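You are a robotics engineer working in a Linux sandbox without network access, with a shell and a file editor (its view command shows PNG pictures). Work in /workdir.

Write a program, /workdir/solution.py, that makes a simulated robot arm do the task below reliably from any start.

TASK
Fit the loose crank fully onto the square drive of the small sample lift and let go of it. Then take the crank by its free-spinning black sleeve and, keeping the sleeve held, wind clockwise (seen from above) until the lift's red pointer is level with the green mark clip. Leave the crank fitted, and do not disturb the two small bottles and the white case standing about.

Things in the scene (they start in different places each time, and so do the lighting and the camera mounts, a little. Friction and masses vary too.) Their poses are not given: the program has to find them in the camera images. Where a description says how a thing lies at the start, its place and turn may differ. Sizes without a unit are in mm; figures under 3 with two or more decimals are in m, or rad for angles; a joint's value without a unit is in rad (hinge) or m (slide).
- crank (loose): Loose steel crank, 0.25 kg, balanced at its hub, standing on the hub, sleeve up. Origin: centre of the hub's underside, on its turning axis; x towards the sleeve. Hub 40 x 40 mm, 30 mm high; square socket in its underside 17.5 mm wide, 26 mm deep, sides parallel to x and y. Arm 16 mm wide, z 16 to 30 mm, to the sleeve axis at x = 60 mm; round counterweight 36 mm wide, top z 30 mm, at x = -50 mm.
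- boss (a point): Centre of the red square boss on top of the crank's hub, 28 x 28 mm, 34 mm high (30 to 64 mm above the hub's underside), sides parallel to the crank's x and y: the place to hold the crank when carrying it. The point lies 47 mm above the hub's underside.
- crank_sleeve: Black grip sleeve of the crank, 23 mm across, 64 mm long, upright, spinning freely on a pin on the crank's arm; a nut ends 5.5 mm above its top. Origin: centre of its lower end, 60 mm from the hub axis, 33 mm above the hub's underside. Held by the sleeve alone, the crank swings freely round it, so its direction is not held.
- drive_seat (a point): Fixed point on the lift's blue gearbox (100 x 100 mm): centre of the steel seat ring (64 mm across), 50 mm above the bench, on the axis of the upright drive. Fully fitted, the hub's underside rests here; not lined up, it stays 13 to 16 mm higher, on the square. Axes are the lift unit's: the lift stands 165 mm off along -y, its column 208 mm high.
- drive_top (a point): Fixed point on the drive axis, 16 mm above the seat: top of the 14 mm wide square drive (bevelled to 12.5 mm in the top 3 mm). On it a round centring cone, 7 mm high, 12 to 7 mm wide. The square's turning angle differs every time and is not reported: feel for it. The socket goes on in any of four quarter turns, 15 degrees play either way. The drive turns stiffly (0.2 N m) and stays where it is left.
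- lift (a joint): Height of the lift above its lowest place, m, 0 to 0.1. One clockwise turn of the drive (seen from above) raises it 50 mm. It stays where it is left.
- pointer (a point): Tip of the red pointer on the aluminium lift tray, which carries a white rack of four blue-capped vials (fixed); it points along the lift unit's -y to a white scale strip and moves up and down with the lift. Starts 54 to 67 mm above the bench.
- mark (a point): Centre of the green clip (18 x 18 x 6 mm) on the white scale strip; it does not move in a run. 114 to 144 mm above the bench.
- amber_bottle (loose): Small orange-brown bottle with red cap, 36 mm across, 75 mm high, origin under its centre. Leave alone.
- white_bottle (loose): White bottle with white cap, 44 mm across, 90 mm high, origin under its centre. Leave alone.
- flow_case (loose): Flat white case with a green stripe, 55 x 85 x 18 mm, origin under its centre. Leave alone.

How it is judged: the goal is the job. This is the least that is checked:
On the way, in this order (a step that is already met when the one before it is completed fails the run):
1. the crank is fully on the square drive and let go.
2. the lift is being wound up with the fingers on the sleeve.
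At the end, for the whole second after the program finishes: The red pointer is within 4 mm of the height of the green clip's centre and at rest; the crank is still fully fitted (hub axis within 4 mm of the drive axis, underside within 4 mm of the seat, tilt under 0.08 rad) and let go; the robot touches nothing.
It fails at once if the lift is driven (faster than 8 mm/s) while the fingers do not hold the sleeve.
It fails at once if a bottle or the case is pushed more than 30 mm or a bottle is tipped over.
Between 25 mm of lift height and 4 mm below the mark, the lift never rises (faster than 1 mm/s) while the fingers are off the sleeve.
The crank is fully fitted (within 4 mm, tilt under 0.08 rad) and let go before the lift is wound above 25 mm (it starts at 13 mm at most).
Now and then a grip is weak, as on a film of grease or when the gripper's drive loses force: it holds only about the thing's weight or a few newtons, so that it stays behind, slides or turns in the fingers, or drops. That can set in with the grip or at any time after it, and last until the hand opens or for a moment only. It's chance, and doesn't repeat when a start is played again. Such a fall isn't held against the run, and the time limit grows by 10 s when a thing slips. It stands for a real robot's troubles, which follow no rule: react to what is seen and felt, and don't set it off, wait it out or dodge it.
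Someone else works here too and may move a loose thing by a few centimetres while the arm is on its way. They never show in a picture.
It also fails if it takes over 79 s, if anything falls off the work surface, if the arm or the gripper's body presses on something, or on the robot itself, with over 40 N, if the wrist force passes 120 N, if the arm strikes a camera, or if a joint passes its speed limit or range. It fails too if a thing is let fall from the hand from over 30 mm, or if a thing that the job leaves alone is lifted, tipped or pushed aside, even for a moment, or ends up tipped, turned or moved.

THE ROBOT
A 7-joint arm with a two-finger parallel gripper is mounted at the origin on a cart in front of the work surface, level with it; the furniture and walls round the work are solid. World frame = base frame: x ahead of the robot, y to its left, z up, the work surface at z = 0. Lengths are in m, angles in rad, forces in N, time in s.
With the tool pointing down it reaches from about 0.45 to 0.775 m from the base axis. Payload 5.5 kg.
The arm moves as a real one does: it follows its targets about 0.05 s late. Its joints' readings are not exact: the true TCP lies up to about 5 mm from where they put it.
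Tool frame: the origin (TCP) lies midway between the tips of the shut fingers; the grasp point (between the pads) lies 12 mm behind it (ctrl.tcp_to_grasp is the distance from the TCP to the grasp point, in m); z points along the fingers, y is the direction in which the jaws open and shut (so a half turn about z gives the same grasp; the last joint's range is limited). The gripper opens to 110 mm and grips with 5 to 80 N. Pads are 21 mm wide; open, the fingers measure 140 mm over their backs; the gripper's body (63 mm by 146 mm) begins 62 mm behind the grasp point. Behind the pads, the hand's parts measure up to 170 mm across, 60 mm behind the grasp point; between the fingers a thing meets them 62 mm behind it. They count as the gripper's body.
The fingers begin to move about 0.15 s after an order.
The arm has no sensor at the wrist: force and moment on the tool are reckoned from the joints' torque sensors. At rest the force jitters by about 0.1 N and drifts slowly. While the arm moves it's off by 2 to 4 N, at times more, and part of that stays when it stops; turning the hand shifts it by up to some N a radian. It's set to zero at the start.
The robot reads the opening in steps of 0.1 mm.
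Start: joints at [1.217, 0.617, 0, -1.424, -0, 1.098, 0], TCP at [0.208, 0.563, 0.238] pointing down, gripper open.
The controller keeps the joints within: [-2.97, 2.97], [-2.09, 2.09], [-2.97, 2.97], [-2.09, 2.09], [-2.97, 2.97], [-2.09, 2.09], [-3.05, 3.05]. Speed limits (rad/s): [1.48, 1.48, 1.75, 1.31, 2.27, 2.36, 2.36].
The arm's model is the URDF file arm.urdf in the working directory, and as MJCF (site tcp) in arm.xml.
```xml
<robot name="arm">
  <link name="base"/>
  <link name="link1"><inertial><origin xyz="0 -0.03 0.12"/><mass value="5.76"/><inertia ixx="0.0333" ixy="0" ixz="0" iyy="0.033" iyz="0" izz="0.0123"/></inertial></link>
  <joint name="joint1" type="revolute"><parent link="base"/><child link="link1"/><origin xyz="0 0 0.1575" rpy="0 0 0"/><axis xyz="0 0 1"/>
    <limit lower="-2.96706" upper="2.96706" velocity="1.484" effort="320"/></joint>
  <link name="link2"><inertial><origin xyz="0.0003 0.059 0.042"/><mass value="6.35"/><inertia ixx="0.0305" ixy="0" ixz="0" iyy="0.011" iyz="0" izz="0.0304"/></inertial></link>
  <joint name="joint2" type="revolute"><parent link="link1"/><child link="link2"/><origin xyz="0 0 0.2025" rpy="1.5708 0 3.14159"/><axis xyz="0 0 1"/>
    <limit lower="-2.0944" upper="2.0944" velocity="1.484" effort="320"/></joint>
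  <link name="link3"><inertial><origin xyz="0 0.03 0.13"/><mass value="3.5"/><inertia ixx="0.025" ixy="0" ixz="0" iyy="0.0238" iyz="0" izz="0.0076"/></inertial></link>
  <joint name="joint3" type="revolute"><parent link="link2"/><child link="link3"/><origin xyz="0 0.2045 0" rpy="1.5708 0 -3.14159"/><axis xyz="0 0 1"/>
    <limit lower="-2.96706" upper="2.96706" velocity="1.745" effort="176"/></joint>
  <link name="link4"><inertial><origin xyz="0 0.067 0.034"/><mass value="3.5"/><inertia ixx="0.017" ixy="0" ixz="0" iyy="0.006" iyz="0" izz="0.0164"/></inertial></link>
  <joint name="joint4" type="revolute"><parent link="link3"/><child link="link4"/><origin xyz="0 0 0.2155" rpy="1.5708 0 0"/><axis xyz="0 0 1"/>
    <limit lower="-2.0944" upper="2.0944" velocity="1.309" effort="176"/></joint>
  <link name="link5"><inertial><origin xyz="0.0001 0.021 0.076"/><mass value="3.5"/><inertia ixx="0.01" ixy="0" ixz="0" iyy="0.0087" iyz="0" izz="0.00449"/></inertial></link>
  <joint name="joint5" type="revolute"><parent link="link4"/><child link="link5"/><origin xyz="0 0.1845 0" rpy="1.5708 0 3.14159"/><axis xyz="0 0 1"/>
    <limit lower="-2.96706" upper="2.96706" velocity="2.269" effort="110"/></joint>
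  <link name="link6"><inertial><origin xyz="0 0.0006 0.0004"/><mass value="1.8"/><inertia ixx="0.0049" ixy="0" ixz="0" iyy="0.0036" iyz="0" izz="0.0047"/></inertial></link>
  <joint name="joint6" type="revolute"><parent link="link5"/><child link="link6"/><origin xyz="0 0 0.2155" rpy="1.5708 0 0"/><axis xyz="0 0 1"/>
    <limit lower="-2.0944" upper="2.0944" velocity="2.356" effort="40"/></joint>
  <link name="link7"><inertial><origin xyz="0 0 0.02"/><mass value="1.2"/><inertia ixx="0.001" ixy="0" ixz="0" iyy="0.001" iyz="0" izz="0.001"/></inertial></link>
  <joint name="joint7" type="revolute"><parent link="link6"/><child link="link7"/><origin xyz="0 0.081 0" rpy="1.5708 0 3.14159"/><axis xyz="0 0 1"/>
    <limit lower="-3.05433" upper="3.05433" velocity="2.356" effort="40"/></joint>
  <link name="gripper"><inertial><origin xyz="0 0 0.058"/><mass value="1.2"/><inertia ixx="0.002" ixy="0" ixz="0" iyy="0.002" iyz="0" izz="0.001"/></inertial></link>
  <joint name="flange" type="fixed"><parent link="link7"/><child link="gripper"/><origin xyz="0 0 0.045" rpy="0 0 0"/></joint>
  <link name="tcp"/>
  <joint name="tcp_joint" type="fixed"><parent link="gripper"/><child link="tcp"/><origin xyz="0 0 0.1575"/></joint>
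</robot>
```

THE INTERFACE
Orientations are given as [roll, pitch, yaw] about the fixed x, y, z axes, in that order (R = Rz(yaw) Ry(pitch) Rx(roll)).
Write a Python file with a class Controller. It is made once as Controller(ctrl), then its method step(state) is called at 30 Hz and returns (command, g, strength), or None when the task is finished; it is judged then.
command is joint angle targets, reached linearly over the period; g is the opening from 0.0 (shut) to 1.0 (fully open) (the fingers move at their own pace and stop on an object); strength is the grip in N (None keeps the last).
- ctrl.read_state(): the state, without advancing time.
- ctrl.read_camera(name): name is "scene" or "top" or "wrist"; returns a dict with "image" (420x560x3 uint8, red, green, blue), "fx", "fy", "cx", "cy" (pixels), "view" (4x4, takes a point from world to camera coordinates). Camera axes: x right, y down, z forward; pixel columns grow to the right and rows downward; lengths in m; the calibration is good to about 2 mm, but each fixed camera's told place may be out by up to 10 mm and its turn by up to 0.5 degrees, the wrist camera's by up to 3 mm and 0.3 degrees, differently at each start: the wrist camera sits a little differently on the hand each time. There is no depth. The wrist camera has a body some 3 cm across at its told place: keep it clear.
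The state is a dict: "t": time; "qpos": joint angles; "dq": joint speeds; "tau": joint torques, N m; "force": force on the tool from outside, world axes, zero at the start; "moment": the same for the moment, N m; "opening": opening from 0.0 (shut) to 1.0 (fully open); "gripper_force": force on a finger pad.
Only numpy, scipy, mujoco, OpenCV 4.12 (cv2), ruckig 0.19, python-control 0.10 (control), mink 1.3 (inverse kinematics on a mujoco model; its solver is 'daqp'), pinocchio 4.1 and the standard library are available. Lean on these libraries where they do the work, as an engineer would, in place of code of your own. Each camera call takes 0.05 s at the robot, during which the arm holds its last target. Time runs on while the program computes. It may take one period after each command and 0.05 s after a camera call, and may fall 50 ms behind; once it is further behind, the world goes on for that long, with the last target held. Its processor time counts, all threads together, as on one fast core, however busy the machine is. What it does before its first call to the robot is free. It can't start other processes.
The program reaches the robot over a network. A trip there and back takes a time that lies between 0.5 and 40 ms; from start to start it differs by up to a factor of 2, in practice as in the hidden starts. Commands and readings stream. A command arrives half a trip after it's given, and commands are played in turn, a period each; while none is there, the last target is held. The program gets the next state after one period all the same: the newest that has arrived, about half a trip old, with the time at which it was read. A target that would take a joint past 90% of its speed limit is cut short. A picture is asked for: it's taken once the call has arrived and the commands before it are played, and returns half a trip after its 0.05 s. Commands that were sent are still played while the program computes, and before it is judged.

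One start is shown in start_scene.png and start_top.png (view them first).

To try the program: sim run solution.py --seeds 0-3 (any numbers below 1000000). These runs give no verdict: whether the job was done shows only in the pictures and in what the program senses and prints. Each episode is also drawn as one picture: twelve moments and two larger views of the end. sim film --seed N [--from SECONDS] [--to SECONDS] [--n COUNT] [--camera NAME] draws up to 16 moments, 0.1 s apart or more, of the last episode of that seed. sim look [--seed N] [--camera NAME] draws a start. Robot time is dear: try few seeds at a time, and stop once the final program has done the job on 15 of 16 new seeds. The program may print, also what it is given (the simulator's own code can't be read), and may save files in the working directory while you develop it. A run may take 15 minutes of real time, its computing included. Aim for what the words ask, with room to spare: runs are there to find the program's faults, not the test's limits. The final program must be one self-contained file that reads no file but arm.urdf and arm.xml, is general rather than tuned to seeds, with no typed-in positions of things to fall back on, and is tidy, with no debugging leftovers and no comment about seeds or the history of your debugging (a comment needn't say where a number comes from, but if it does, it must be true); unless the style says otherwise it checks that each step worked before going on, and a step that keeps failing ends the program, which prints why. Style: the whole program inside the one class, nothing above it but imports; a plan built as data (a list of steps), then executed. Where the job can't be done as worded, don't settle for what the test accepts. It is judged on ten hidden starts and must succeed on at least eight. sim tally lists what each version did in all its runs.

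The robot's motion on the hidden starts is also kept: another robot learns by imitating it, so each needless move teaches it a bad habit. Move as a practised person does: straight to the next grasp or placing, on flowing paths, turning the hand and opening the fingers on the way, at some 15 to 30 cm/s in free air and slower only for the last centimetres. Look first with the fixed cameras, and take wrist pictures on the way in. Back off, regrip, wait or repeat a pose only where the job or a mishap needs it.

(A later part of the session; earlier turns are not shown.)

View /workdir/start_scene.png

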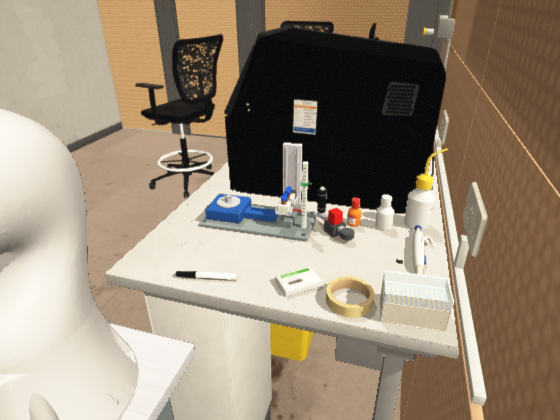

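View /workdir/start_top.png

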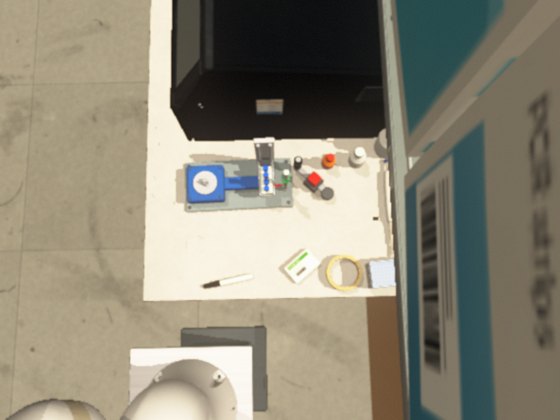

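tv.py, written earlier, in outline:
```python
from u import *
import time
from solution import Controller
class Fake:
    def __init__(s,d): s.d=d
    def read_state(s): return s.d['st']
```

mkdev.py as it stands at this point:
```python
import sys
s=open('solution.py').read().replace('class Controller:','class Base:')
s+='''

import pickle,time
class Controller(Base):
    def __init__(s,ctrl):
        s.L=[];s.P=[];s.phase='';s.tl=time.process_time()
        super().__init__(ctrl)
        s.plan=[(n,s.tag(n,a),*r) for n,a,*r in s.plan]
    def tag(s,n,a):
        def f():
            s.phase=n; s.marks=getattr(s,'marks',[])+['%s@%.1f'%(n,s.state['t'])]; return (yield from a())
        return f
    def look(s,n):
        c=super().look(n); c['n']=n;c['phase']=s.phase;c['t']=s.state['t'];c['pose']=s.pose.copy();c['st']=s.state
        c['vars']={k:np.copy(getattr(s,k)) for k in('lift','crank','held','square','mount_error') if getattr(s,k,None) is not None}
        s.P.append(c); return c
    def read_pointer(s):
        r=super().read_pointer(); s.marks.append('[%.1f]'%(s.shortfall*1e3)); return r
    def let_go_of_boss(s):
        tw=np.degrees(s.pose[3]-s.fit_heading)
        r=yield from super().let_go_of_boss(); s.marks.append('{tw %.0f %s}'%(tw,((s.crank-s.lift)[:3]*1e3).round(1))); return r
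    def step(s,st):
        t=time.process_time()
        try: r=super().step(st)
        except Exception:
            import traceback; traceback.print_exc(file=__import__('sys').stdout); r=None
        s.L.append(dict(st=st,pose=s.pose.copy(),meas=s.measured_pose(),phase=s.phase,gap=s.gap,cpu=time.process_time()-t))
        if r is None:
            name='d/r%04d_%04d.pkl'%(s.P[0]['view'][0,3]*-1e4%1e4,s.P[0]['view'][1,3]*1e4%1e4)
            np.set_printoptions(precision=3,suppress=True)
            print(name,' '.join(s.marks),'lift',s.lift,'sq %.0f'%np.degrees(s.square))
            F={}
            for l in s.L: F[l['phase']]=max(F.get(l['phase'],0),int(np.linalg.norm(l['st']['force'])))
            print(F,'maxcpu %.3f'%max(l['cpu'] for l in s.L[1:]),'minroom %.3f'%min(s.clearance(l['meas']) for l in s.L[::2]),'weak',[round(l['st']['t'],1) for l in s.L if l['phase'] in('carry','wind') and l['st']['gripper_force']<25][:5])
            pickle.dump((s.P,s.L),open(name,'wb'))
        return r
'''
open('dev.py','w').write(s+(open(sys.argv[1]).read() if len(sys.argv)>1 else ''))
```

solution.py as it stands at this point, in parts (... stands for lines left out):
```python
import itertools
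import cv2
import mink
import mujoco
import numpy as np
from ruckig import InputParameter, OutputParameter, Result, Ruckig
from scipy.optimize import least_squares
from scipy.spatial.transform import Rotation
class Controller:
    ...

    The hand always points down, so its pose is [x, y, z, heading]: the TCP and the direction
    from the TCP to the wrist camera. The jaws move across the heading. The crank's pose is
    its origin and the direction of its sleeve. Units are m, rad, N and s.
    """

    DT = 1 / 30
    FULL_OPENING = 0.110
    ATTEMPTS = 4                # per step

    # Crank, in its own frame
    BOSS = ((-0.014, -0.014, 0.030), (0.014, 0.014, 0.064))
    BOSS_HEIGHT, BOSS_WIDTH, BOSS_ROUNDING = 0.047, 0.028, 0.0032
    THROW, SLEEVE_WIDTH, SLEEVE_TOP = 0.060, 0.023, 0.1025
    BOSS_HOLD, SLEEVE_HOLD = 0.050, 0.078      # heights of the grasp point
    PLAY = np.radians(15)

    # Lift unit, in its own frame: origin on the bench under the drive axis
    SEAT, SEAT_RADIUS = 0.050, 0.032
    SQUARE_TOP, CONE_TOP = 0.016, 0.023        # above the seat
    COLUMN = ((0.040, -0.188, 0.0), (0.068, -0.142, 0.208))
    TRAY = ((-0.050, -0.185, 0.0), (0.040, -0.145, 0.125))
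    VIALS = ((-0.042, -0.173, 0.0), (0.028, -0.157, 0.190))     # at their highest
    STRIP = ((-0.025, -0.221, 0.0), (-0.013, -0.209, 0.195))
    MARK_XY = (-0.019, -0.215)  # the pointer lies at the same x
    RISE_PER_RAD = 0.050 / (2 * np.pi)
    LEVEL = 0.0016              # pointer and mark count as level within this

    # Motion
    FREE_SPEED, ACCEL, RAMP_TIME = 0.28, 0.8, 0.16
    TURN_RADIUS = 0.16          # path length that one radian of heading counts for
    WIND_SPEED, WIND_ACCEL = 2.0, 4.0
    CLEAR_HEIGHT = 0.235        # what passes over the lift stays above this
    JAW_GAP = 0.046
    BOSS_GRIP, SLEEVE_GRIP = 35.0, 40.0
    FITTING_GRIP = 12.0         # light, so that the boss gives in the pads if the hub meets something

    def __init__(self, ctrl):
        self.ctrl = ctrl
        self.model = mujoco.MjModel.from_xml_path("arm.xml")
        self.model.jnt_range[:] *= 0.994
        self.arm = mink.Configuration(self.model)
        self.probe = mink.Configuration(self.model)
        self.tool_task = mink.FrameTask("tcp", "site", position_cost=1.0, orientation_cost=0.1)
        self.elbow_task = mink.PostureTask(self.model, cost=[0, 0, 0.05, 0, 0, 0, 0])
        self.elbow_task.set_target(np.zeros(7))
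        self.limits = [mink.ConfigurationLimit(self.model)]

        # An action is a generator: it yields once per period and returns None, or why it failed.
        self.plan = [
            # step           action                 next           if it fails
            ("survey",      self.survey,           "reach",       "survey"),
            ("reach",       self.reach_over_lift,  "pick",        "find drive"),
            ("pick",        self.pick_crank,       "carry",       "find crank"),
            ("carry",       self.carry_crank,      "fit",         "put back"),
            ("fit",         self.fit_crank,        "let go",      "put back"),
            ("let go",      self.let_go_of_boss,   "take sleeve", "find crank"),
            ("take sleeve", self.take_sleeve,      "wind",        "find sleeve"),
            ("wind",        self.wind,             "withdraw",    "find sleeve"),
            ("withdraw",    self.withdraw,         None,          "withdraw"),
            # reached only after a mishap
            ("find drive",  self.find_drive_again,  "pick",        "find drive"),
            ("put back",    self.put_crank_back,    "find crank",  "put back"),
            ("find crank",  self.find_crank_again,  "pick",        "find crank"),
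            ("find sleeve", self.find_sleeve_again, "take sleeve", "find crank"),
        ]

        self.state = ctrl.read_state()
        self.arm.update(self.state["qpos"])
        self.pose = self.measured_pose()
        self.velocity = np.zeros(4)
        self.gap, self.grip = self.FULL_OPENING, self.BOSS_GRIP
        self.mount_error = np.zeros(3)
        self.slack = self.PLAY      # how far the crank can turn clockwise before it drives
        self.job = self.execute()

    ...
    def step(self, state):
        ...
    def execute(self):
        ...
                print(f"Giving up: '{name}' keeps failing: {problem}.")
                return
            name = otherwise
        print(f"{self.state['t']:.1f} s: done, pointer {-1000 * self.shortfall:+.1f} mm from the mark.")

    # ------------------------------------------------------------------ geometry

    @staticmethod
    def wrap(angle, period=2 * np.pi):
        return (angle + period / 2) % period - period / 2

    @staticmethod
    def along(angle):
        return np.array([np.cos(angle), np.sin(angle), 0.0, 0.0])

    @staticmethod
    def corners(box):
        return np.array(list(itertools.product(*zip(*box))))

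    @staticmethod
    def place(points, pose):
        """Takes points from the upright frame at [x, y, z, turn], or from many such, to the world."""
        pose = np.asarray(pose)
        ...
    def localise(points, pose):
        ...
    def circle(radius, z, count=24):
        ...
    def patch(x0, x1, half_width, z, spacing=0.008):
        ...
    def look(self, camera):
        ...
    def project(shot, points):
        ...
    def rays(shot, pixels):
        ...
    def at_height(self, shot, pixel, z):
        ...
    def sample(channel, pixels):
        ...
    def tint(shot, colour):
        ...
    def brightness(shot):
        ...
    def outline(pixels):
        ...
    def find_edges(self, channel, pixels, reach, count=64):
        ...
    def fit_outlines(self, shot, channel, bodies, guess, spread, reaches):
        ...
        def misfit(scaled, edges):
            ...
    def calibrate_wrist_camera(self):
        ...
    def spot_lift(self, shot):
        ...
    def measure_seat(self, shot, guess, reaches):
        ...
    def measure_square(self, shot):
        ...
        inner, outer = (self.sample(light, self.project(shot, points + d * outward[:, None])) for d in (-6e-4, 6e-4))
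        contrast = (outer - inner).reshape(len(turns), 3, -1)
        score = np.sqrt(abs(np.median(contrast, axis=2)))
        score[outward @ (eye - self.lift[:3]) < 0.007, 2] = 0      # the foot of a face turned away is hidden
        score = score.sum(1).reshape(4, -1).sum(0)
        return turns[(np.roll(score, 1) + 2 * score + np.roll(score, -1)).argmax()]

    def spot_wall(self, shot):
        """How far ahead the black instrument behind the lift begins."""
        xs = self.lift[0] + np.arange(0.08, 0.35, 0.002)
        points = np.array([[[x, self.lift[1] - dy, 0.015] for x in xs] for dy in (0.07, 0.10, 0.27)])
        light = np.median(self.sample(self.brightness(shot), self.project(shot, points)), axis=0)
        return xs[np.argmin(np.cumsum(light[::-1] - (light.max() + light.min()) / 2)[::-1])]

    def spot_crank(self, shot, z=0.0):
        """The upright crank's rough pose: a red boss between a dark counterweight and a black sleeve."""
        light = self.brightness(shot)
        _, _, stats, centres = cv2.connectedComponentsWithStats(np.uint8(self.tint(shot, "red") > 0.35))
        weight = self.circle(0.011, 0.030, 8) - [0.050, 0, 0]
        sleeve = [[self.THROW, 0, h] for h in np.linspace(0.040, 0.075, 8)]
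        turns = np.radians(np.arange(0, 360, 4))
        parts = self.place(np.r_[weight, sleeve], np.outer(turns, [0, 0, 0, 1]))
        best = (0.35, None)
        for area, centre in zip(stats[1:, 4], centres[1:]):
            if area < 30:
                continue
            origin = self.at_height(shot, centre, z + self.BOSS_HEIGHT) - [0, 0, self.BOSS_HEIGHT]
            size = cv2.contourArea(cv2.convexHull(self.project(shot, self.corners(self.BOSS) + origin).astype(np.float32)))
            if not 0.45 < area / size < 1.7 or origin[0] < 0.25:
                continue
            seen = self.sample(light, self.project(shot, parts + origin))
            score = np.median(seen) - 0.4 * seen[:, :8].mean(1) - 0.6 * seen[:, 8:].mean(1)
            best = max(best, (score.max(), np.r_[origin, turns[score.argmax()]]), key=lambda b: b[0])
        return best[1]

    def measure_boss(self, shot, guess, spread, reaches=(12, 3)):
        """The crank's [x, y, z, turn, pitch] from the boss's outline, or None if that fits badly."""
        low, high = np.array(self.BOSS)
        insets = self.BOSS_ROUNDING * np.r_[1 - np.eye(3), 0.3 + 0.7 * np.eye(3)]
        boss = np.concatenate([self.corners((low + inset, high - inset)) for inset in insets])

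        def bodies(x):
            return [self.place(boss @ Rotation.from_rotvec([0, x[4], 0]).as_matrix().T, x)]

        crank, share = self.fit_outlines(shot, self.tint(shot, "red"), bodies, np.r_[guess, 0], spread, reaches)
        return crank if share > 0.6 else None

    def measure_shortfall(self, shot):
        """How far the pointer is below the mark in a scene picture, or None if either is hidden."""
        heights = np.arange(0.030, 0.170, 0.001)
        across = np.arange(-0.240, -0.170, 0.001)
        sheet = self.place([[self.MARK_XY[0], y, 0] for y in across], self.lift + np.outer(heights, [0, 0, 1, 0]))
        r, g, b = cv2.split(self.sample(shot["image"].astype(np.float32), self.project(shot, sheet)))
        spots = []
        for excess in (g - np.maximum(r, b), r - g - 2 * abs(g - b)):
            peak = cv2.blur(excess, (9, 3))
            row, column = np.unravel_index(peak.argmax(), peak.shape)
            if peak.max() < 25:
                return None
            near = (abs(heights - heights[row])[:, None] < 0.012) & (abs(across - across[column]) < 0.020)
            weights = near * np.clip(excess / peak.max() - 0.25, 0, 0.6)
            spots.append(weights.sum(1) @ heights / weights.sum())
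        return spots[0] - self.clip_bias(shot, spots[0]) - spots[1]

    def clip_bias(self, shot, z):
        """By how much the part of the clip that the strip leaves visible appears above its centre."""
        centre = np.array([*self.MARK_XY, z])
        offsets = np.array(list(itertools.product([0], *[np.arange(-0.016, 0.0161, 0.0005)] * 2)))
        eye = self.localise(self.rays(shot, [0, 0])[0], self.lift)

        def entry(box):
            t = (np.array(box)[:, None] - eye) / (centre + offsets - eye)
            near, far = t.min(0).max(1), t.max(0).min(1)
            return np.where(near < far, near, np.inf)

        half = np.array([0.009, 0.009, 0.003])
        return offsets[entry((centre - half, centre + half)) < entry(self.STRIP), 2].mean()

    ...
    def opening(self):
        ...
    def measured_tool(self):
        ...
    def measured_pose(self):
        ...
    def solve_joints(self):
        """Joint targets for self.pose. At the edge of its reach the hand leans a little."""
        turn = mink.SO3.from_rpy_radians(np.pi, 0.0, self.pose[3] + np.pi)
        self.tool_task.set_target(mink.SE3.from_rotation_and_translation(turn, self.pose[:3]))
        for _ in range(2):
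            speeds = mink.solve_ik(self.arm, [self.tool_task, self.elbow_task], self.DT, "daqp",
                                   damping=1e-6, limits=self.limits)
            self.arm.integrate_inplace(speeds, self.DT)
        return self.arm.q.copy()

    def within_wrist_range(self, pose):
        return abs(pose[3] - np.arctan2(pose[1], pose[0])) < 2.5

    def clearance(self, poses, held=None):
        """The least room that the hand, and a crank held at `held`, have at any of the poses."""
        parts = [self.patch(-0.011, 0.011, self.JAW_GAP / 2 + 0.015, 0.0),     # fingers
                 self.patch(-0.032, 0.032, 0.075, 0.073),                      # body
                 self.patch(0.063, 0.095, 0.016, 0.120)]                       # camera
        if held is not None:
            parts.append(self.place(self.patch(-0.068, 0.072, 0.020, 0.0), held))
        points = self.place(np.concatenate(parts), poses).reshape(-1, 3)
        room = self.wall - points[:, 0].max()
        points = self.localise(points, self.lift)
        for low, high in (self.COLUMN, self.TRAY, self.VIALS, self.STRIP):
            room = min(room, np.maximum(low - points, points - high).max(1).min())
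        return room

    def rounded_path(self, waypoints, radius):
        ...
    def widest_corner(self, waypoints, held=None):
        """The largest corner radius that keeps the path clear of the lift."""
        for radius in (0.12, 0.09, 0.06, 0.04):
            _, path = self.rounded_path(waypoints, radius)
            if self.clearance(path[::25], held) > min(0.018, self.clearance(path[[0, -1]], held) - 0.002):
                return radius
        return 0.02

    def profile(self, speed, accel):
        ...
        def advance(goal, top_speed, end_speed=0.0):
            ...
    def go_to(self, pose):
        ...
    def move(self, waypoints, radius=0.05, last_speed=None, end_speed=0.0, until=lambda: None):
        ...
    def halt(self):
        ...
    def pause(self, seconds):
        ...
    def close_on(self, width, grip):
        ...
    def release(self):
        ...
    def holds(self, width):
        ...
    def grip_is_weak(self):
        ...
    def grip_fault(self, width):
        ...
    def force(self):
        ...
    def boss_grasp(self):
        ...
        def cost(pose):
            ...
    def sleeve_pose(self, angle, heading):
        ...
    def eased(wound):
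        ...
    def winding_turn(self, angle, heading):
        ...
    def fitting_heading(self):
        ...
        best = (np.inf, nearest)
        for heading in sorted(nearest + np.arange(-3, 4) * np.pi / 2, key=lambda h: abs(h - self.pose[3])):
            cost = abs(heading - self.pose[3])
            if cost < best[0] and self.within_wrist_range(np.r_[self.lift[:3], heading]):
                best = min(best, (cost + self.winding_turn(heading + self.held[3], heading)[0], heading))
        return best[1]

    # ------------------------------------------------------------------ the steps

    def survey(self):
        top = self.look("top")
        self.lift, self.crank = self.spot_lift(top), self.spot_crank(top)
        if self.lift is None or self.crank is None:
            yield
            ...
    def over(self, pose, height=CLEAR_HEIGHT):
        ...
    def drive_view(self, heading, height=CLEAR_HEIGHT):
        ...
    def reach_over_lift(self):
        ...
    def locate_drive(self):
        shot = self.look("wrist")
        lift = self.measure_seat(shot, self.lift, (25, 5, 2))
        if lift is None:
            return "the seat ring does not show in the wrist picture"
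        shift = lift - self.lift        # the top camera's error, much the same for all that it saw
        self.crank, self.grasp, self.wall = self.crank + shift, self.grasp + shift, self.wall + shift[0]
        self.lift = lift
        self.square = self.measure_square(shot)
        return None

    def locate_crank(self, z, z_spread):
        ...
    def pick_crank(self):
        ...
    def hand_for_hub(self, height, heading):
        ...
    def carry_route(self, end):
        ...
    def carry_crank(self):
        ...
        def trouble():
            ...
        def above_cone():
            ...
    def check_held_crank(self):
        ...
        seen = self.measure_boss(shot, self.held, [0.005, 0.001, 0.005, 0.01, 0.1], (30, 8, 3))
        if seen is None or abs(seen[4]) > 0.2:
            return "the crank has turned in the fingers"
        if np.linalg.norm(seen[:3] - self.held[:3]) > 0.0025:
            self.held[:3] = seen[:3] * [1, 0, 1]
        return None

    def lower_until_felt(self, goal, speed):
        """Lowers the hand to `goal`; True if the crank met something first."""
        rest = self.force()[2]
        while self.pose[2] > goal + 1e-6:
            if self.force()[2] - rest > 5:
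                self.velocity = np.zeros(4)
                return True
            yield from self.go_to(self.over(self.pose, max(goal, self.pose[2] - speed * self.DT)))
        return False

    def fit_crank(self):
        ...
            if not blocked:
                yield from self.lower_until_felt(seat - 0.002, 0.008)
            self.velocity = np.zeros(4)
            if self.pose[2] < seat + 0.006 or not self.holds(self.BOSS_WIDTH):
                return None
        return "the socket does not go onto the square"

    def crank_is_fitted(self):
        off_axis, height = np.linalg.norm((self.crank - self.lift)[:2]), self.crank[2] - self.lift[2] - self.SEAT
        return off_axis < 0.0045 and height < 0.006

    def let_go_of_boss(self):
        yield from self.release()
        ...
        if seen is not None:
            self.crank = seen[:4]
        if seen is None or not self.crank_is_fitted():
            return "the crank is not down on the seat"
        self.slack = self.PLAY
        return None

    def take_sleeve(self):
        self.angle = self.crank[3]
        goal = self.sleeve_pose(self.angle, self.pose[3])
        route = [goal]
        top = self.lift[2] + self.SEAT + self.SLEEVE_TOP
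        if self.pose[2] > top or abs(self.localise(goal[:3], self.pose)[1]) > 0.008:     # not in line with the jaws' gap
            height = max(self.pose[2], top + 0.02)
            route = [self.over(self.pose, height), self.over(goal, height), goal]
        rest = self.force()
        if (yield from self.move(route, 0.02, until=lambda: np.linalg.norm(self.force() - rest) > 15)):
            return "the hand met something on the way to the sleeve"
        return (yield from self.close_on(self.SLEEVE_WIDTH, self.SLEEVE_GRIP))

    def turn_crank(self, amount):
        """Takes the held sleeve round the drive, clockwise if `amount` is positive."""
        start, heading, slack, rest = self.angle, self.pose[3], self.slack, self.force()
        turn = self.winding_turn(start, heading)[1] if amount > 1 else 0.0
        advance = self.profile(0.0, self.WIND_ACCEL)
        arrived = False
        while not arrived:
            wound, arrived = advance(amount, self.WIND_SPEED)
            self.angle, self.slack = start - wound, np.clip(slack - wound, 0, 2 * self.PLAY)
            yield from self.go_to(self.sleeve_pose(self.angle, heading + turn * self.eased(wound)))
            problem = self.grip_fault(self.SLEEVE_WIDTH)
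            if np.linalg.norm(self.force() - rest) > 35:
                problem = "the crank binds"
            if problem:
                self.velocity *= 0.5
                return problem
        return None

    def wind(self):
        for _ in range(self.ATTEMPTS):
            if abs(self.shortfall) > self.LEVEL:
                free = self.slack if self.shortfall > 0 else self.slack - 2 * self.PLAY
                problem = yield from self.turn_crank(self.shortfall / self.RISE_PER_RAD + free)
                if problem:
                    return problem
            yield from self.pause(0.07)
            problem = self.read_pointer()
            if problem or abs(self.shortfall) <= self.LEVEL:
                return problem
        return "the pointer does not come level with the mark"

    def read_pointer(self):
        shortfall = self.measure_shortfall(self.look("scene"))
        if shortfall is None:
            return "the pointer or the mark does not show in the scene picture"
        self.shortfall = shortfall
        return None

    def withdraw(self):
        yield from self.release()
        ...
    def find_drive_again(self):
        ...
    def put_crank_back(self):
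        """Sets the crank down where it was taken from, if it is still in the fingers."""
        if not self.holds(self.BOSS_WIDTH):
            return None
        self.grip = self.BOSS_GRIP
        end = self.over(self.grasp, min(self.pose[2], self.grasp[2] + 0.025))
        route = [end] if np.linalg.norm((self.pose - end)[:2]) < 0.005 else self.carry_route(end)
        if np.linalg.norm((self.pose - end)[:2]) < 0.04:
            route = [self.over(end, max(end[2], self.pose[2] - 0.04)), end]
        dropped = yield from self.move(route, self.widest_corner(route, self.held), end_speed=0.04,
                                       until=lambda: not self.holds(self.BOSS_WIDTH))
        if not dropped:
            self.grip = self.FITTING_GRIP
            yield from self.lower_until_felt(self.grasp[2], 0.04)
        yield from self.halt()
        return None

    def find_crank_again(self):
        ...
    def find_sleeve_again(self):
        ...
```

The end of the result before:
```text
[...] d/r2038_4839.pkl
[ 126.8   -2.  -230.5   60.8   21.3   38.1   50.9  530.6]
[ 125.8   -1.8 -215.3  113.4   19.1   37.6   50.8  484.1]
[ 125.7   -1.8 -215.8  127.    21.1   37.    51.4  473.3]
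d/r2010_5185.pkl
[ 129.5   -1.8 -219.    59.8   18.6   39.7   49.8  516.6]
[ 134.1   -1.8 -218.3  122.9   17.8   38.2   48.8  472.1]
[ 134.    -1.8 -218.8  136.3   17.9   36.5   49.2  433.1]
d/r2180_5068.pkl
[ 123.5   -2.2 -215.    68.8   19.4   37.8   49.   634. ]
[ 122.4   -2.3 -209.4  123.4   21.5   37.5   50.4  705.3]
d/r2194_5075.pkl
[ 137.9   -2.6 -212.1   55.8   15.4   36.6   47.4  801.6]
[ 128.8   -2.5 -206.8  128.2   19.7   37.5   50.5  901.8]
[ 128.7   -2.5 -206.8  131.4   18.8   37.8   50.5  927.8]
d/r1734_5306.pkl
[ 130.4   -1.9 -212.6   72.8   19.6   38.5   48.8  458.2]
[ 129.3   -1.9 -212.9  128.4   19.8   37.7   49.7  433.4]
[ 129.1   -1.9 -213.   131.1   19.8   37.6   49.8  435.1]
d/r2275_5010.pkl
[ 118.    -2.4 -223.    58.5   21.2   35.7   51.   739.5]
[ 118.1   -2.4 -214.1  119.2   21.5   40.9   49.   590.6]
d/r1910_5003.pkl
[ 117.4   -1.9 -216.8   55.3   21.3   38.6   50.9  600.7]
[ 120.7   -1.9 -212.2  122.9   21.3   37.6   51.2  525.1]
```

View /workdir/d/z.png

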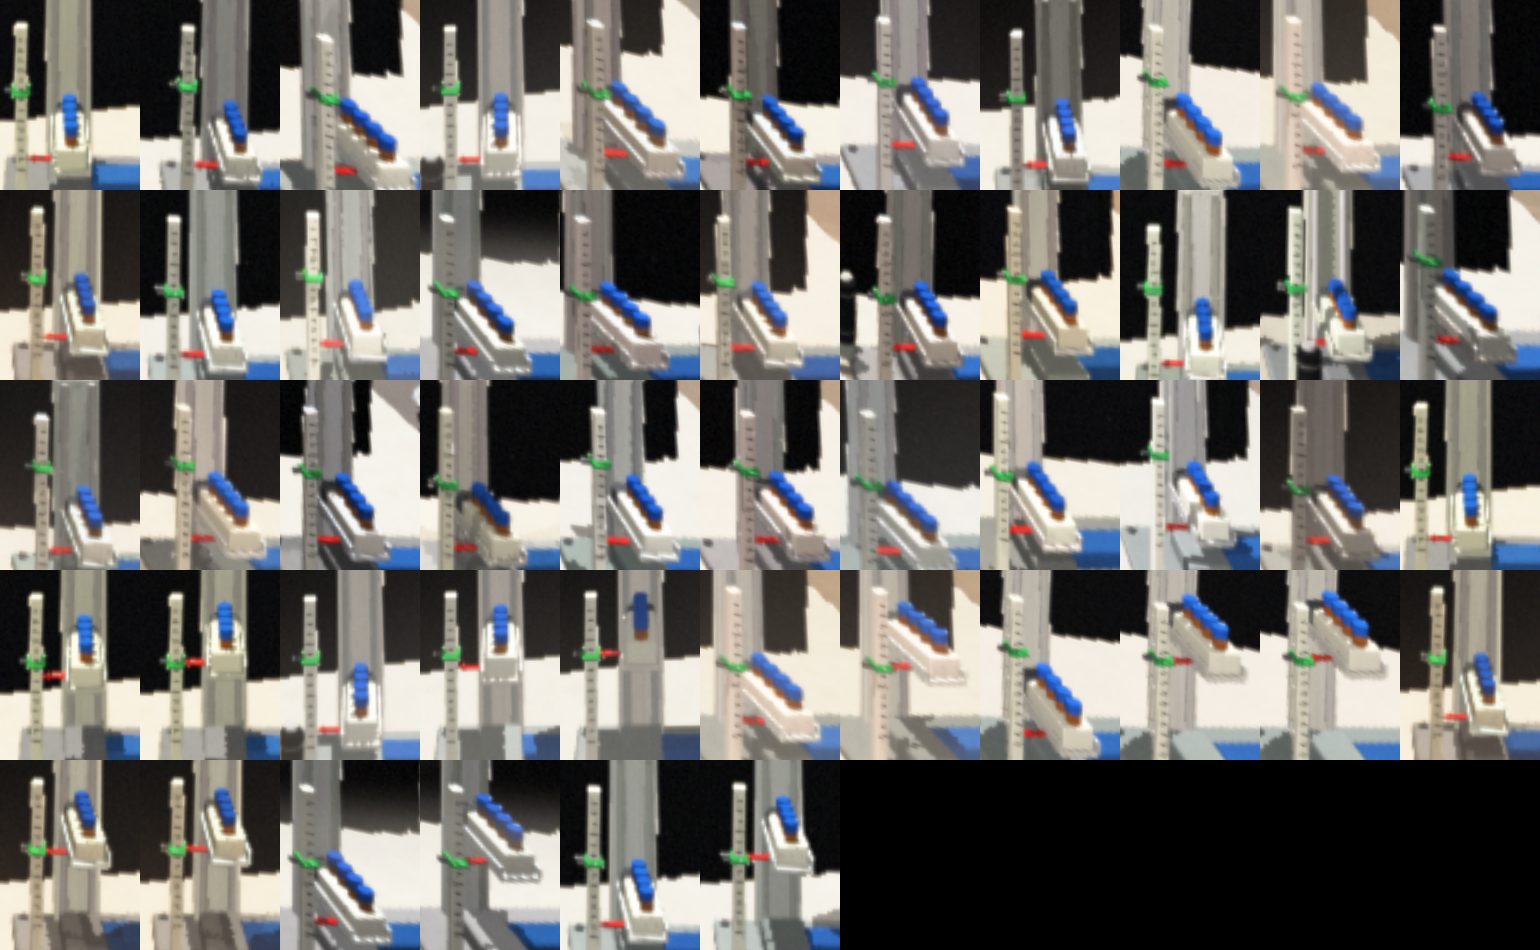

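```bash
cd /workdir; cat > ed.py <<'E'
class Ed:
    def __init__(s,f): s.f=f; s.s=open(f).read()
    def rep(s,a,b):
        assert s.s.count(a)==1,(a,s.s.count(a)); s.s=s.s.replace(a,b)
    def cut(s,a,b,new):
        i=s.s.index(a); j=s.s.index(b,i) if b else len(s.s); s.s=s.s[:i]+new+s.s[j:]
    def save(s): open(s.f,'w').write(s.s)
E
python - <<'E'
from ed import Ed
e=Ed('solution.py');rep=e.rep;cut=e.cut
cut("    def spot_wall","    def measure_boss",'''    def spot_wall(self, shot):
        """The near left corner [x, y] of the tall black instrument behind the lift."""
        light = self.brightness(shot)

        def dark_from(lines):
            """The point on each line beyond which it runs over black."""
            seen = np.median(self.sample(light, self.project(shot, lines)), axis=0)
            return lines[0, np.argmax(np.cumsum(seen - (seen.max() + seen.min()) / 2))]

        x0, y0, steps = self.lift[0], self.lift[1], np.arange(0, 0.27, 0.002)
        x = dark_from(np.array([[[x0 + 0.08 + d, y0 - dy, 0.015] for d in steps] for dy in (0.07, 0.10, 0.27)]))[0]
        y = dark_from(np.array([[[x + dx, y0 + 0.13 - d, 0.015] for d in steps] for dx in (0.012, 0.018, 0.024)]))[1]
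        return np.array([x, y + 0.01])

    def spot_crank(self, shot, z=0.0):
        """The upright crank's rough pose: a red boss between a dark counterweight and a black sleeve."""
        light = self.brightness(shot)
        _, _, stats, centres = cv2.connectedComponentsWithStats(np.uint8(self.tint(shot, "red") > 0.35))
        weight = self.circle(0.013, 0.030, 8) - [0.050, 0, 0]
        sleeve = np.concatenate([self.circle(0.0098, h, 8) for h in (0.045, 0.065, 0.085, 0.097)]) + [self.THROW, 0, 0]
        turns = np.radians(np.arange(0, 360, 4))
        parts = self.place(np.r_[weight, sleeve], np.outer(turns, [0, 0, 0, 1]))
        best = (0.35, None)
        for area, centre in zip(stats[1:, cv2.CC_STAT_AREA], centres[1:]):
            if area < 30:
                continue
            origin = self.at_height(shot, centre, z + self.BOSS_HEIGHT) - [0, 0, self.BOSS_HEIGHT]
            boss = self.project(shot, self.corners(self.BOSS) + origin).astype(np.float32)
            if not 0.45 < area / cv2.contourArea(cv2.convexHull(boss)) < 1.7 or origin[0] < 0.25:
                continue
            seen = self.sample(light, self.project(shot, parts + origin))
            darkest = np.sort(seen[:, 8:])[:, :20]      # the bright nut hides part of the sleeve
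            score = np.median(seen) - 0.3 * seen[:, :8].mean(1) - 0.7 * darkest.mean(1)
            self.dbg = (score.max(), np.roll(score, 45)[abs(self.wrap(turns - turns[score.argmax()])) < 1].max()) if score.max() > best[0] else getattr(self, "dbg", 0)
            best = max(best, (score.max(), np.r_[origin, turns[score.argmax()]]), key=lambda b: b[0])
        return best[1]

''')
cut("    def measure_shortfall","    def clip_bias",'''    def measure_shortfall(self, shot):
        """How far the pointer is below the mark in a scene picture, or None if either is hidden."""
        heights, across = np.arange(0.025, 0.175, 0.001), np.arange(-0.250, -0.155, 0.001)
        sheet = self.place([[self.MARK_XY[0], y, 0] for y in across], self.lift + np.outer(heights, [0, 0, 1, 0]))
        r, g, b = cv2.split(self.sample(shot["image"].astype(np.float32), self.project(shot, sheet)))

        def thin_bar(colour, allowed):
            """The centre [y, z] of the strongest thin level bar of the colour."""
            level = cv2.blur(colour, (9, 3))
            ridge = allowed * (level - np.maximum(np.roll(level, 8, 0), np.roll(level, -8, 0)).clip(0))
            row, column = np.unravel_index(ridge.argmax(), ridge.shape)
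            if ridge.max() < 20:
                return None
            near = (abs(heights - heights[row])[:, None] < 0.012) & (abs(across - across[column]) < 0.020)
            weights = near * np.clip(colour / level[row, column] - 0.25, 0, 0.6)
            return np.array([weights.sum(0) @ across, weights.sum(1) @ heights]) / weights.sum()

        mark = thin_bar(g - np.maximum(r, b), heights[:, None] > 0.09)
        pointer = None if mark is None else thin_bar(r - g - 2 * abs(g - b), abs(across - mark[0] - 0.021) < 0.009)
        return None if pointer is None else mark[1] - self.clip_bias(shot, mark[1]) - pointer[1]

''')
rep('''        """Joint targets for self.pose. At the edge of its reach the hand leans a little."""
        turn = mink.SO3.from_rpy_radians(np.pi, 0.0, self.pose[3] + np.pi)
''','''        """Joint targets for self.pose.

        The hand leans by a degree or two at the edge of its reach, and to keep the wrist off the instrument.
        """
        lean = 0.035 * self.eased((self.pose[0] + 0.085 - self.wall[0]) / 0.03)
        turn = mink.SO3.from_y_radians(-lean) @ mink.SO3.from_rpy_radians(np.pi, 0.0, self.pose[3] + np.pi)
''')
rep("        self.mount_error = np.zeros(3)\n","        self.mount_error = np.zeros(3)\n        self.wall = np.full(2, np.inf)\n")
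rep('''    def within_wrist_range(self, pose):
        return abs(pose[3] - np.arctan2(pose[1], pose[0])) < 2.5''','''    @staticmethod
    def within_wrist_range(poses, margin=0.05):
        return np.all(abs(poses[..., 3] - np.arctan2(poses[..., 1], poses[..., 0])) < 3.03 - margin)''')
rep("room = self.wall - points[:, 0].max()","room = np.maximum(self.wall[0] - points[:, 0], points[:, 1] - self.wall[1]).min()")
rep("self.wall + shift[0]","self.wall + shift[:2]")
rep("COLUMN = ((0.040, -0.188, 0.0), (0.068, -0.142, 0.208))","COLUMN = ((0.043, -0.187, 0.0), (0.068, -0.143, 0.208))")
cut("    @staticmethod\n    def eased","    # ------------------------------------------------------------------ the steps",'''    def winding_pose(self, start, heading, turn, wound):
        """The hand's pose after winding from the angle `start`; it makes its own `turn` early on."""
        return self.sleeve_pose(start - wound, heading + turn * self.eased(wound / 2.0))

    def winding_lack(self, start, heading, turn):
        """By how much the hand falls short of comfortable room while winding."""
        poses = np.array([self.winding_pose(start, heading, turn, wound) for wound in np.arange(0, 8.3, 0.35)])
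        return max(0.0, self.ROOM - self.clearance(poses)) if self.within_wrist_range(poses) else np.inf

    @staticmethod
    def least_turn(turns, lack_of):
        """The cost and size of the turn that best trades room against turning."""
        best = (np.inf, 0.0)
        for turn in sorted(turns, key=abs):
            if abs(turn) < best[0]:
                best = min(best, (abs(turn) + 300 * lack_of(turn), turn))
        return best

    def winding_turn(self, start, heading):
        return self.least_turn(np.radians(np.arange(-60, 61, 12)), lambda turn: self.winding_lack(start, heading, turn))

    def fitting_heading(self):
        """Of the headings at which the socket matches the square, the best for carrying and winding."""
        def lack(turn):
            heading = self.pose[3] + turn
            if not self.within_wrist_range(np.r_[self.lift[:3], heading], margin=0.5):
                return np.inf
            return self.winding_turn(heading + self.held[3], heading)[0] / 300

        nearest = self.wrap(self.square - self.held[3] - self.pose[3], np.pi / 2)
        return self.pose[3] + self.least_turn(nearest + np.arange(-3, 4) * np.pi / 2, lack)[1]

''')
rep('''    @staticmethod
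    def along(angle):''','''    @staticmethod
    def eased(u):
        u = np.clip(u, 0, 1)
        return u * u * (3 - 2 * u)

    @staticmethod
    def along(angle):''')
rep("    JAW_GAP = 0.046\n","    ROOM = 0.018                # wanted round the hand\n    JAW_GAP = 0.046\n")
rep("min(0.018, self.clearance(path","min(self.ROOM, self.clearance(path")
rep("    FULL_OPENING =","    LAG = 0.05                  # of the arm behind its targets\n    FULL_OPENING =")
cut("    def lower_until_felt","    def crank_is_fitted",'''    def lower_until_felt(self, rest_height):
        """Lowers the held crank until it meets something, slowly where the hand's height says it should."""
        rest = self.force()[2]
        while self.pose[2] > rest_height - 0.002 and self.force()[2] - rest < 5:
            speed = np.interp(self.pose[2] - rest_height, [0.002, 0.005], [0.012, 0.035])
            yield from self.go_to(self.pose - [0, 0, speed * self.DT, 0])
        self.velocity = np.zeros(4)

    def fit_crank(self):
        """Lowers the socket onto the square. If it rests on top, lifts it a little and tries another turn."""
        self.grip = self.FITTING_GRIP
        inward = -np.sign(self.fit_heading)
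        yield from self.move([self.hand_for_hub(self.CONE_TOP + 0.004, self.fit_heading)], end_speed=0.035)
        for twist in inward * np.radians([-25, 25, 45, 12, -12, np.nan]):
            seated = self.hand_for_hub(0.0, self.pose[3])[2]
            yield from self.lower_until_felt(seated)
            if self.pose[2] < seated + 0.006 or not self.holds(self.BOSS_WIDTH):
                return None
            yield from self.move([self.over(self.pose, self.pose[2] + 0.006)])
            problem = self.check_held_crank()
            if problem or np.isnan(twist):
                return problem or "the socket does not go onto the square"
            yield from self.move([self.over(self.hand_for_hub(0.0, self.fit_heading + twist), self.pose[2])])
            yield from self.pause(0.1)

''')
cut("    def take_sleeve","    def wind(self)",'''    def take_sleeve(self):
        self.angle, heading = self.crank[3], self.pose[3]
        top = self.lift[2] + self.SEAT + self.SLEEVE_TOP
        self.hand_turn = self.winding_turn(self.angle, heading)[1]
        lack = self.winding_lack(self.angle, heading, self.hand_turn)
        if lack > self.ROOM - 0.006:        # too tight if the hand turns only while it winds
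            turn = self.least_turn(np.radians(np.arange(-330, 331, 10)),
                                   lambda turn: 3 * self.winding_lack(self.angle, heading + turn, 0.0))[1]
            if self.winding_lack(self.angle, heading + turn, 0.0) < lack - 0.002:
                heading, self.hand_turn = heading + turn, 0.0
        goal = self.sleeve_pose(self.angle, heading)
        route = [goal]
        in_line = heading == self.pose[3] and abs(self.localise(goal[:3], self.pose)[1]) < 0.008
        if self.pose[2] > top or not in_line:
            height = max(self.pose[2], top + 0.02)
            route = [self.over(self.pose, height), self.over(goal, height), goal]
        rest = self.force()
        if (yield from self.move(route, 0.02, until=lambda: np.linalg.norm(self.force() - rest) > 20)):
            return "the hand met something on the way to the sleeve"
        return (yield from self.close_on(self.SLEEVE_WIDTH, self.SLEEVE_GRIP))

    def turn_crank(self, amount):
        """Takes the held sleeve round the drive, clockwise if `amount` is positive.

        A long turn is trimmed, shortly before its end, by another look at the pointer.
        """
        start, heading, slack, rest = self.angle, self.pose[3], self.slack, self.force()
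        turn, self.hand_turn = self.hand_turn, 0.0
        advance = self.profile(0.0, self.WIND_ACCEL)
        arrived, trimmed = False, amount < 3
        while not arrived:
            wound, arrived = advance(amount, self.WIND_SPEED)
            self.angle, self.slack = start - wound, np.clip(slack - wound, 0, 2 * self.PLAY)
            yield from self.go_to(self.winding_pose(start, heading, turn, wound))
            problem = self.grip_fault(self.SLEEVE_WIDTH)
            if np.linalg.norm(self.force() - rest) > 35:
                problem = "the crank binds"
            if problem:
                self.velocity *= 0.5
                return problem
            if not trimmed and amount - wound < 1.3:
                trimmed = True
                if self.read_pointer() is None:
                    to_go = self.shortfall / self.RISE_PER_RAD - self.LAG * self.WIND_SPEED
                    amount = wound + np.clip(to_go, 0.7, 2.5)
        return None

''')
rep('''            yield from self.lower_until_felt(self.grasp[2], 0.04)''','''            yield from self.lower_until_felt(self.grasp[2])''')
rep("LEVEL = 0.0016 ","LEVEL = 0.0018 ")
e.save()
e=Ed('mkdev.py')
e.rep("            s.phase=n; ","            s.dump(); s.phase=n; ")
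e.rep("    def look(s,n):","""    def dump(s):
        if s.P:
            s.name='d/r%04d_%04d.pkl'%(s.P[0]['view'][0,3]*-1e4%1e4,s.P[0]['view'][1,3]*1e4%1e4)
            if s.phase in('take sleeve','wind','carry','pick','find crank','put back') : pickle.dump((s.P,s.L),open(s.name,'wb'))
    def look(s,n):""")
e.rep("'sq %.0f'%np.degrees(s.square))","'sq %.0f'%np.degrees(s.square),'wall',s.wall,'h %.2f'%s.pose[3])")
e.save()
E
cat > tv3.py <<'E'
from tv import *
import os
o=[]
for f in sorted(glob.glob('d/g*.pkl')):
    d=pickle.load(open(f,'rb'));C=Controller(Fake(d));list(C.survey())
    hs=np.radians(np.arange(-170,171,10));t=time.process_time();lk=[C.winding_lack(0,h,0) for h in hs];t=time.process_time()-t
    print(C.lift,C.crank,C.wall,round(C.shortfall*1e3,1),np.round(C.dbg,2),'room',round(18-1e3*min(lk),1),np.degrees(hs[np.argmin(lk)]).round(),round(t,2),'grasp',C.clearance(C.boss_grasp()).round(3))
for f in sorted(glob.glob('d/r*.pkl'),key=os.path.getmtime):
    P,L=pickle.load(open(f,'rb'));c=[c for c in P if c['phase']=='pick'][0];print(C.spot_crank(c),np.round(C.dbg,2),c['vars']['crank'])
E
OMP_NUM_THREADS=1 python tv3.py
```

```text
[ 0.5133 -0.0505  0.      0.2122] [ 0.5369 -0.4197 -0.      3.0718] [0.7013 0.0375] 68.0 [0.93 0.37] room 18.0 -100.0 0.1 grasp 0.064
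[ 0.5682 -0.0055  0.      0.1285] [ 0.4515 -0.3149 -0.      2.5831] [0.7122 0.0185] 80.3 [0.68 0.33] room 18.0 150.0 0.1 grasp 0.055
[ 0.5017  0.0209  0.     -0.201 ] [ 0.4871 -0.3495 -0.      0.8378] [0.7217 0.0289] 74.1 [0.86 0.64] room 18.0 -130.0 0.11 grasp 0.079
[ 0.4783 -0.0904  0.      0.2327] [ 0.4456 -0.3927 -0.      1.4661] [0.7163 0.0236] 71.5 [0.9  0.44] room 18.0 -100.0 0.11 grasp 0.025
[ 0.4827  0.0289  0.     -0.2229] [ 0.5242 -0.2788 -0.      0.3491] [0.7007 0.0249] 61.8 [0.88 0.63] room 18.0 -130.0 0.1 grasp 0.027
[ 0.5481  0.0187  0.     -0.1256] [ 0.4355 -0.3022 -0.      3.351 ] [0.7081 0.0227] 70.3 [0.8  0.39] room 18.0 -120.0 0.11 grasp 0.038
[ 0.5197 -0.0069  0.     -0.0586] [ 0.5115 -0.3663 -0.      3.8397] [0.7097 0.0251] 66.1 [0.59 0.31] room 18.0 -120.0 0.11 grasp 0.062
[ 0.477  -0.019   0.      0.2066] [ 0.4803 -0.363  -0.      4.119 ] [0.713 0.027] 68.1 [0.92 0.57] room 18.0 -100.0 0.11 grasp 0.039
[ 0.486  -0.0687  0.     -0.2352] [ 0.5603 -0.3459 -0.      0.8378] [0.698  0.0253] 84.7 [0.98 0.67] room 18.0 -130.0 0.11 grasp 0.014
[ 0.529   0.0483  0.     -0.1821] [ 0.4725 -0.3286 -0.      2.7227] [0.709  0.0283] 57.0 [0.6  0.25] room 18.0 -130.0 0.12 grasp 0.079
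[0.5942 0.0464 0.     0.0173] [ 0.5513 -0.2948 -0.      1.8151] [0.7222 0.0264] 51.8 [0.93 0.46] room 16.8 150.0 0.1 grasp 0.029
[ 0.5449 -0.0267  0.      0.1423] [ 0.4792 -0.3588 -0.      6.1436] [0.7109 0.0193] 59.5 [0.87 0.63] room 18.0 -110.0 0.1 grasp 0.035
[0.5342 0.0173 0.     0.1793] [ 0.4864 -0.3876 -0.      0.6283] [0.7202 0.0313] 64.1 [0.65 0.45] room 18.0 -100.0 0.1 grasp 0.095
[0.5381 0.0465 0.     0.1799] [ 0.5916 -0.2514 -0.      0.5585] [0.7081 0.0385] 68.0 [0.97 0.66] room 18.0 -100.0 0.1 grasp 0.005
[ 0.5014 -0.0007  0.     -0.172 ] [ 0.5593 -0.2989 -0.      2.3038] [0.7114 0.0313] 61.7 [0.89 0.35] room 18.0 -120.0 0.13 grasp 0.043
[ 0.5702  0.0058  0.     -0.2278] [ 0.4961 -0.3571 -0.      2.7925] [0.7102 0.0338] 56.9 [0.59 0.22] room 11.0 150.0 0.11 grasp 0.071
[0.5352 0.0591 0.     0.017 ] [ 0.4667 -0.3835 -0.      2.0944] [0.7112 0.0311] 67.8 [0.83 0.34] room 18.0 -110.0 0.11 grasp 0.13
[ 0.5479 -0.0904  0.     -0.0819] [ 0.599  -0.3866 -0.      2.0246] [0.7039 0.0156] 51.9 [1.03 0.39] room 18.0 -90.0 0.1 grasp 0.014
[ 0.5131  0.0332  0.     -0.0092] [ 0.5593 -0.34   -0.      4.5379] [0.6991 0.0312] 58.6 [0.65 0.49] room 18.0 -120.0 0.11 grasp 0.06
[ 0.554  -0.044   0.      0.2205] [ 0.5735 -0.3964 -0.      2.0246] [0.716 0.038] 76.1 [0.85 0.32] room 18.0 -100.0 0.12 grasp 0.038
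[ 0.58   -0.0656  0.      0.0086] [ 0.4273 -0.2601 -0.      5.7945] [0.708  0.0164] 56.3 [0.78 0.58] room 11.9 -160.0 0.1 grasp 0.032
[ 0.5571  0.0504  0.     -0.2083] [ 0.54   -0.4046 -0.      0.9076] [0.7231 0.0384] 81.4 [0.7  0.49] room 18.0 -130.0 0.1 grasp 0.104
[ 0.5744 -0.0146  0.      0.068 ] [ 0.5517 -0.3407 -0.      0.3491] [0.7104 0.0234] 84.3 [0.9  0.61] room 14.7 160.0 0.1 grasp 0.022
[ 0.5806 -0.0439  0.     -0.1331] [ 0.4969 -0.384  -0.      2.4435] [0.7106 0.0161] 74.8 [0.56 0.24] room 10.8 -160.0 0.11 grasp 0.047
[ 0.4609  0.058   0.     -0.001 ] [ 0.5211 -0.2834 -0.      2.1642] [0.7009 0.04  ] 69.1 [0.62 0.31] room 18.0 -120.0 0.1 grasp 0.034
[ 0.5536  0.0095  0.     -0.0683] [ 0.582  -0.2975 -0.      4.3982] [0.6976 0.0235] 65.3 [0.47 0.26] room 14.9 140.0 0.1 grasp 0.021
[ 0.4688  0.04    0.     -0.0164] [ 0.4643 -0.2775 -0.      6.1436] [0.6988 0.03  ] 79.1 [0.66 0.45] room 18.0 -120.0 0.1 grasp 0.018
[ 0.5227  0.0456  0.     -0.0913] [ 0.5706 -0.2798 -0.      2.7227] [0.7147 0.0216] 71.8 [0.87 0.32] room 18.0 -120.0 0.1 grasp 0.051
[ 0.5609  0.0281  0.     -0.2297] [ 0.5341 -0.3897 -0.      2.0246] [0.7089 0.0401] 68.6 [0.98 0.37] room 15.7 140.0 0.1 grasp 0.093
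[ 0.5345 -0.0394  0.     -0.1194] [ 0.5239 -0.3505 -0.      4.5379] [0.7045 0.0286] 56.9 [0.89 0.57] room 18.0 -120.0 0.1 grasp 0.027
[0.4925 0.0266 0.     0.0456] [ 0.5822 -0.2955 -0.      0.6283] [0.6985 0.0206] 74.6 [0.81 0.57] room 18.0 -110.0 0.1 grasp 0.03
[ 0.5896  0.0312  0.     -0.0212] [ 0.5308 -0.3029 -0.      5.3058] [0.7236 0.0292] 53.6 [0.94 0.7 ] room 16.6 150.0 0.1 grasp 0.045
[ 0.5406 -0.4356 -0.      3.0718] [1.   0.52] [ 0.5421 -0.434  -0.      3.002 ]
[ 0.4375 -0.3952 -0.      1.4661] [0.53 0.25] [ 0.4365 -0.3952 -0.      1.5359]
[ 0.4699 -0.3338 -0.      2.7227] [0.79 0.25] [ 0.4713 -0.3347 -0.      2.5831]
[ 0.5709 -0.3505 -0.      0.7679] [1.   0.64] [ 0.5726 -0.3482 -0.      0.9076]
[ 0.4851 -0.343  -0.      6.1436] [0.88 0.47] [ 0.4783 -0.359  -0.      6.2134]
[ 0.5559 -0.307  -0.      2.3038] [0.86 0.26] [ 0.5557 -0.3083 -0.      2.3736]
[ 0.4557 -0.4213 -0.      0.5585] [0.61 0.51] [ 0.4758 -0.3961 -0.      0.6981]
```

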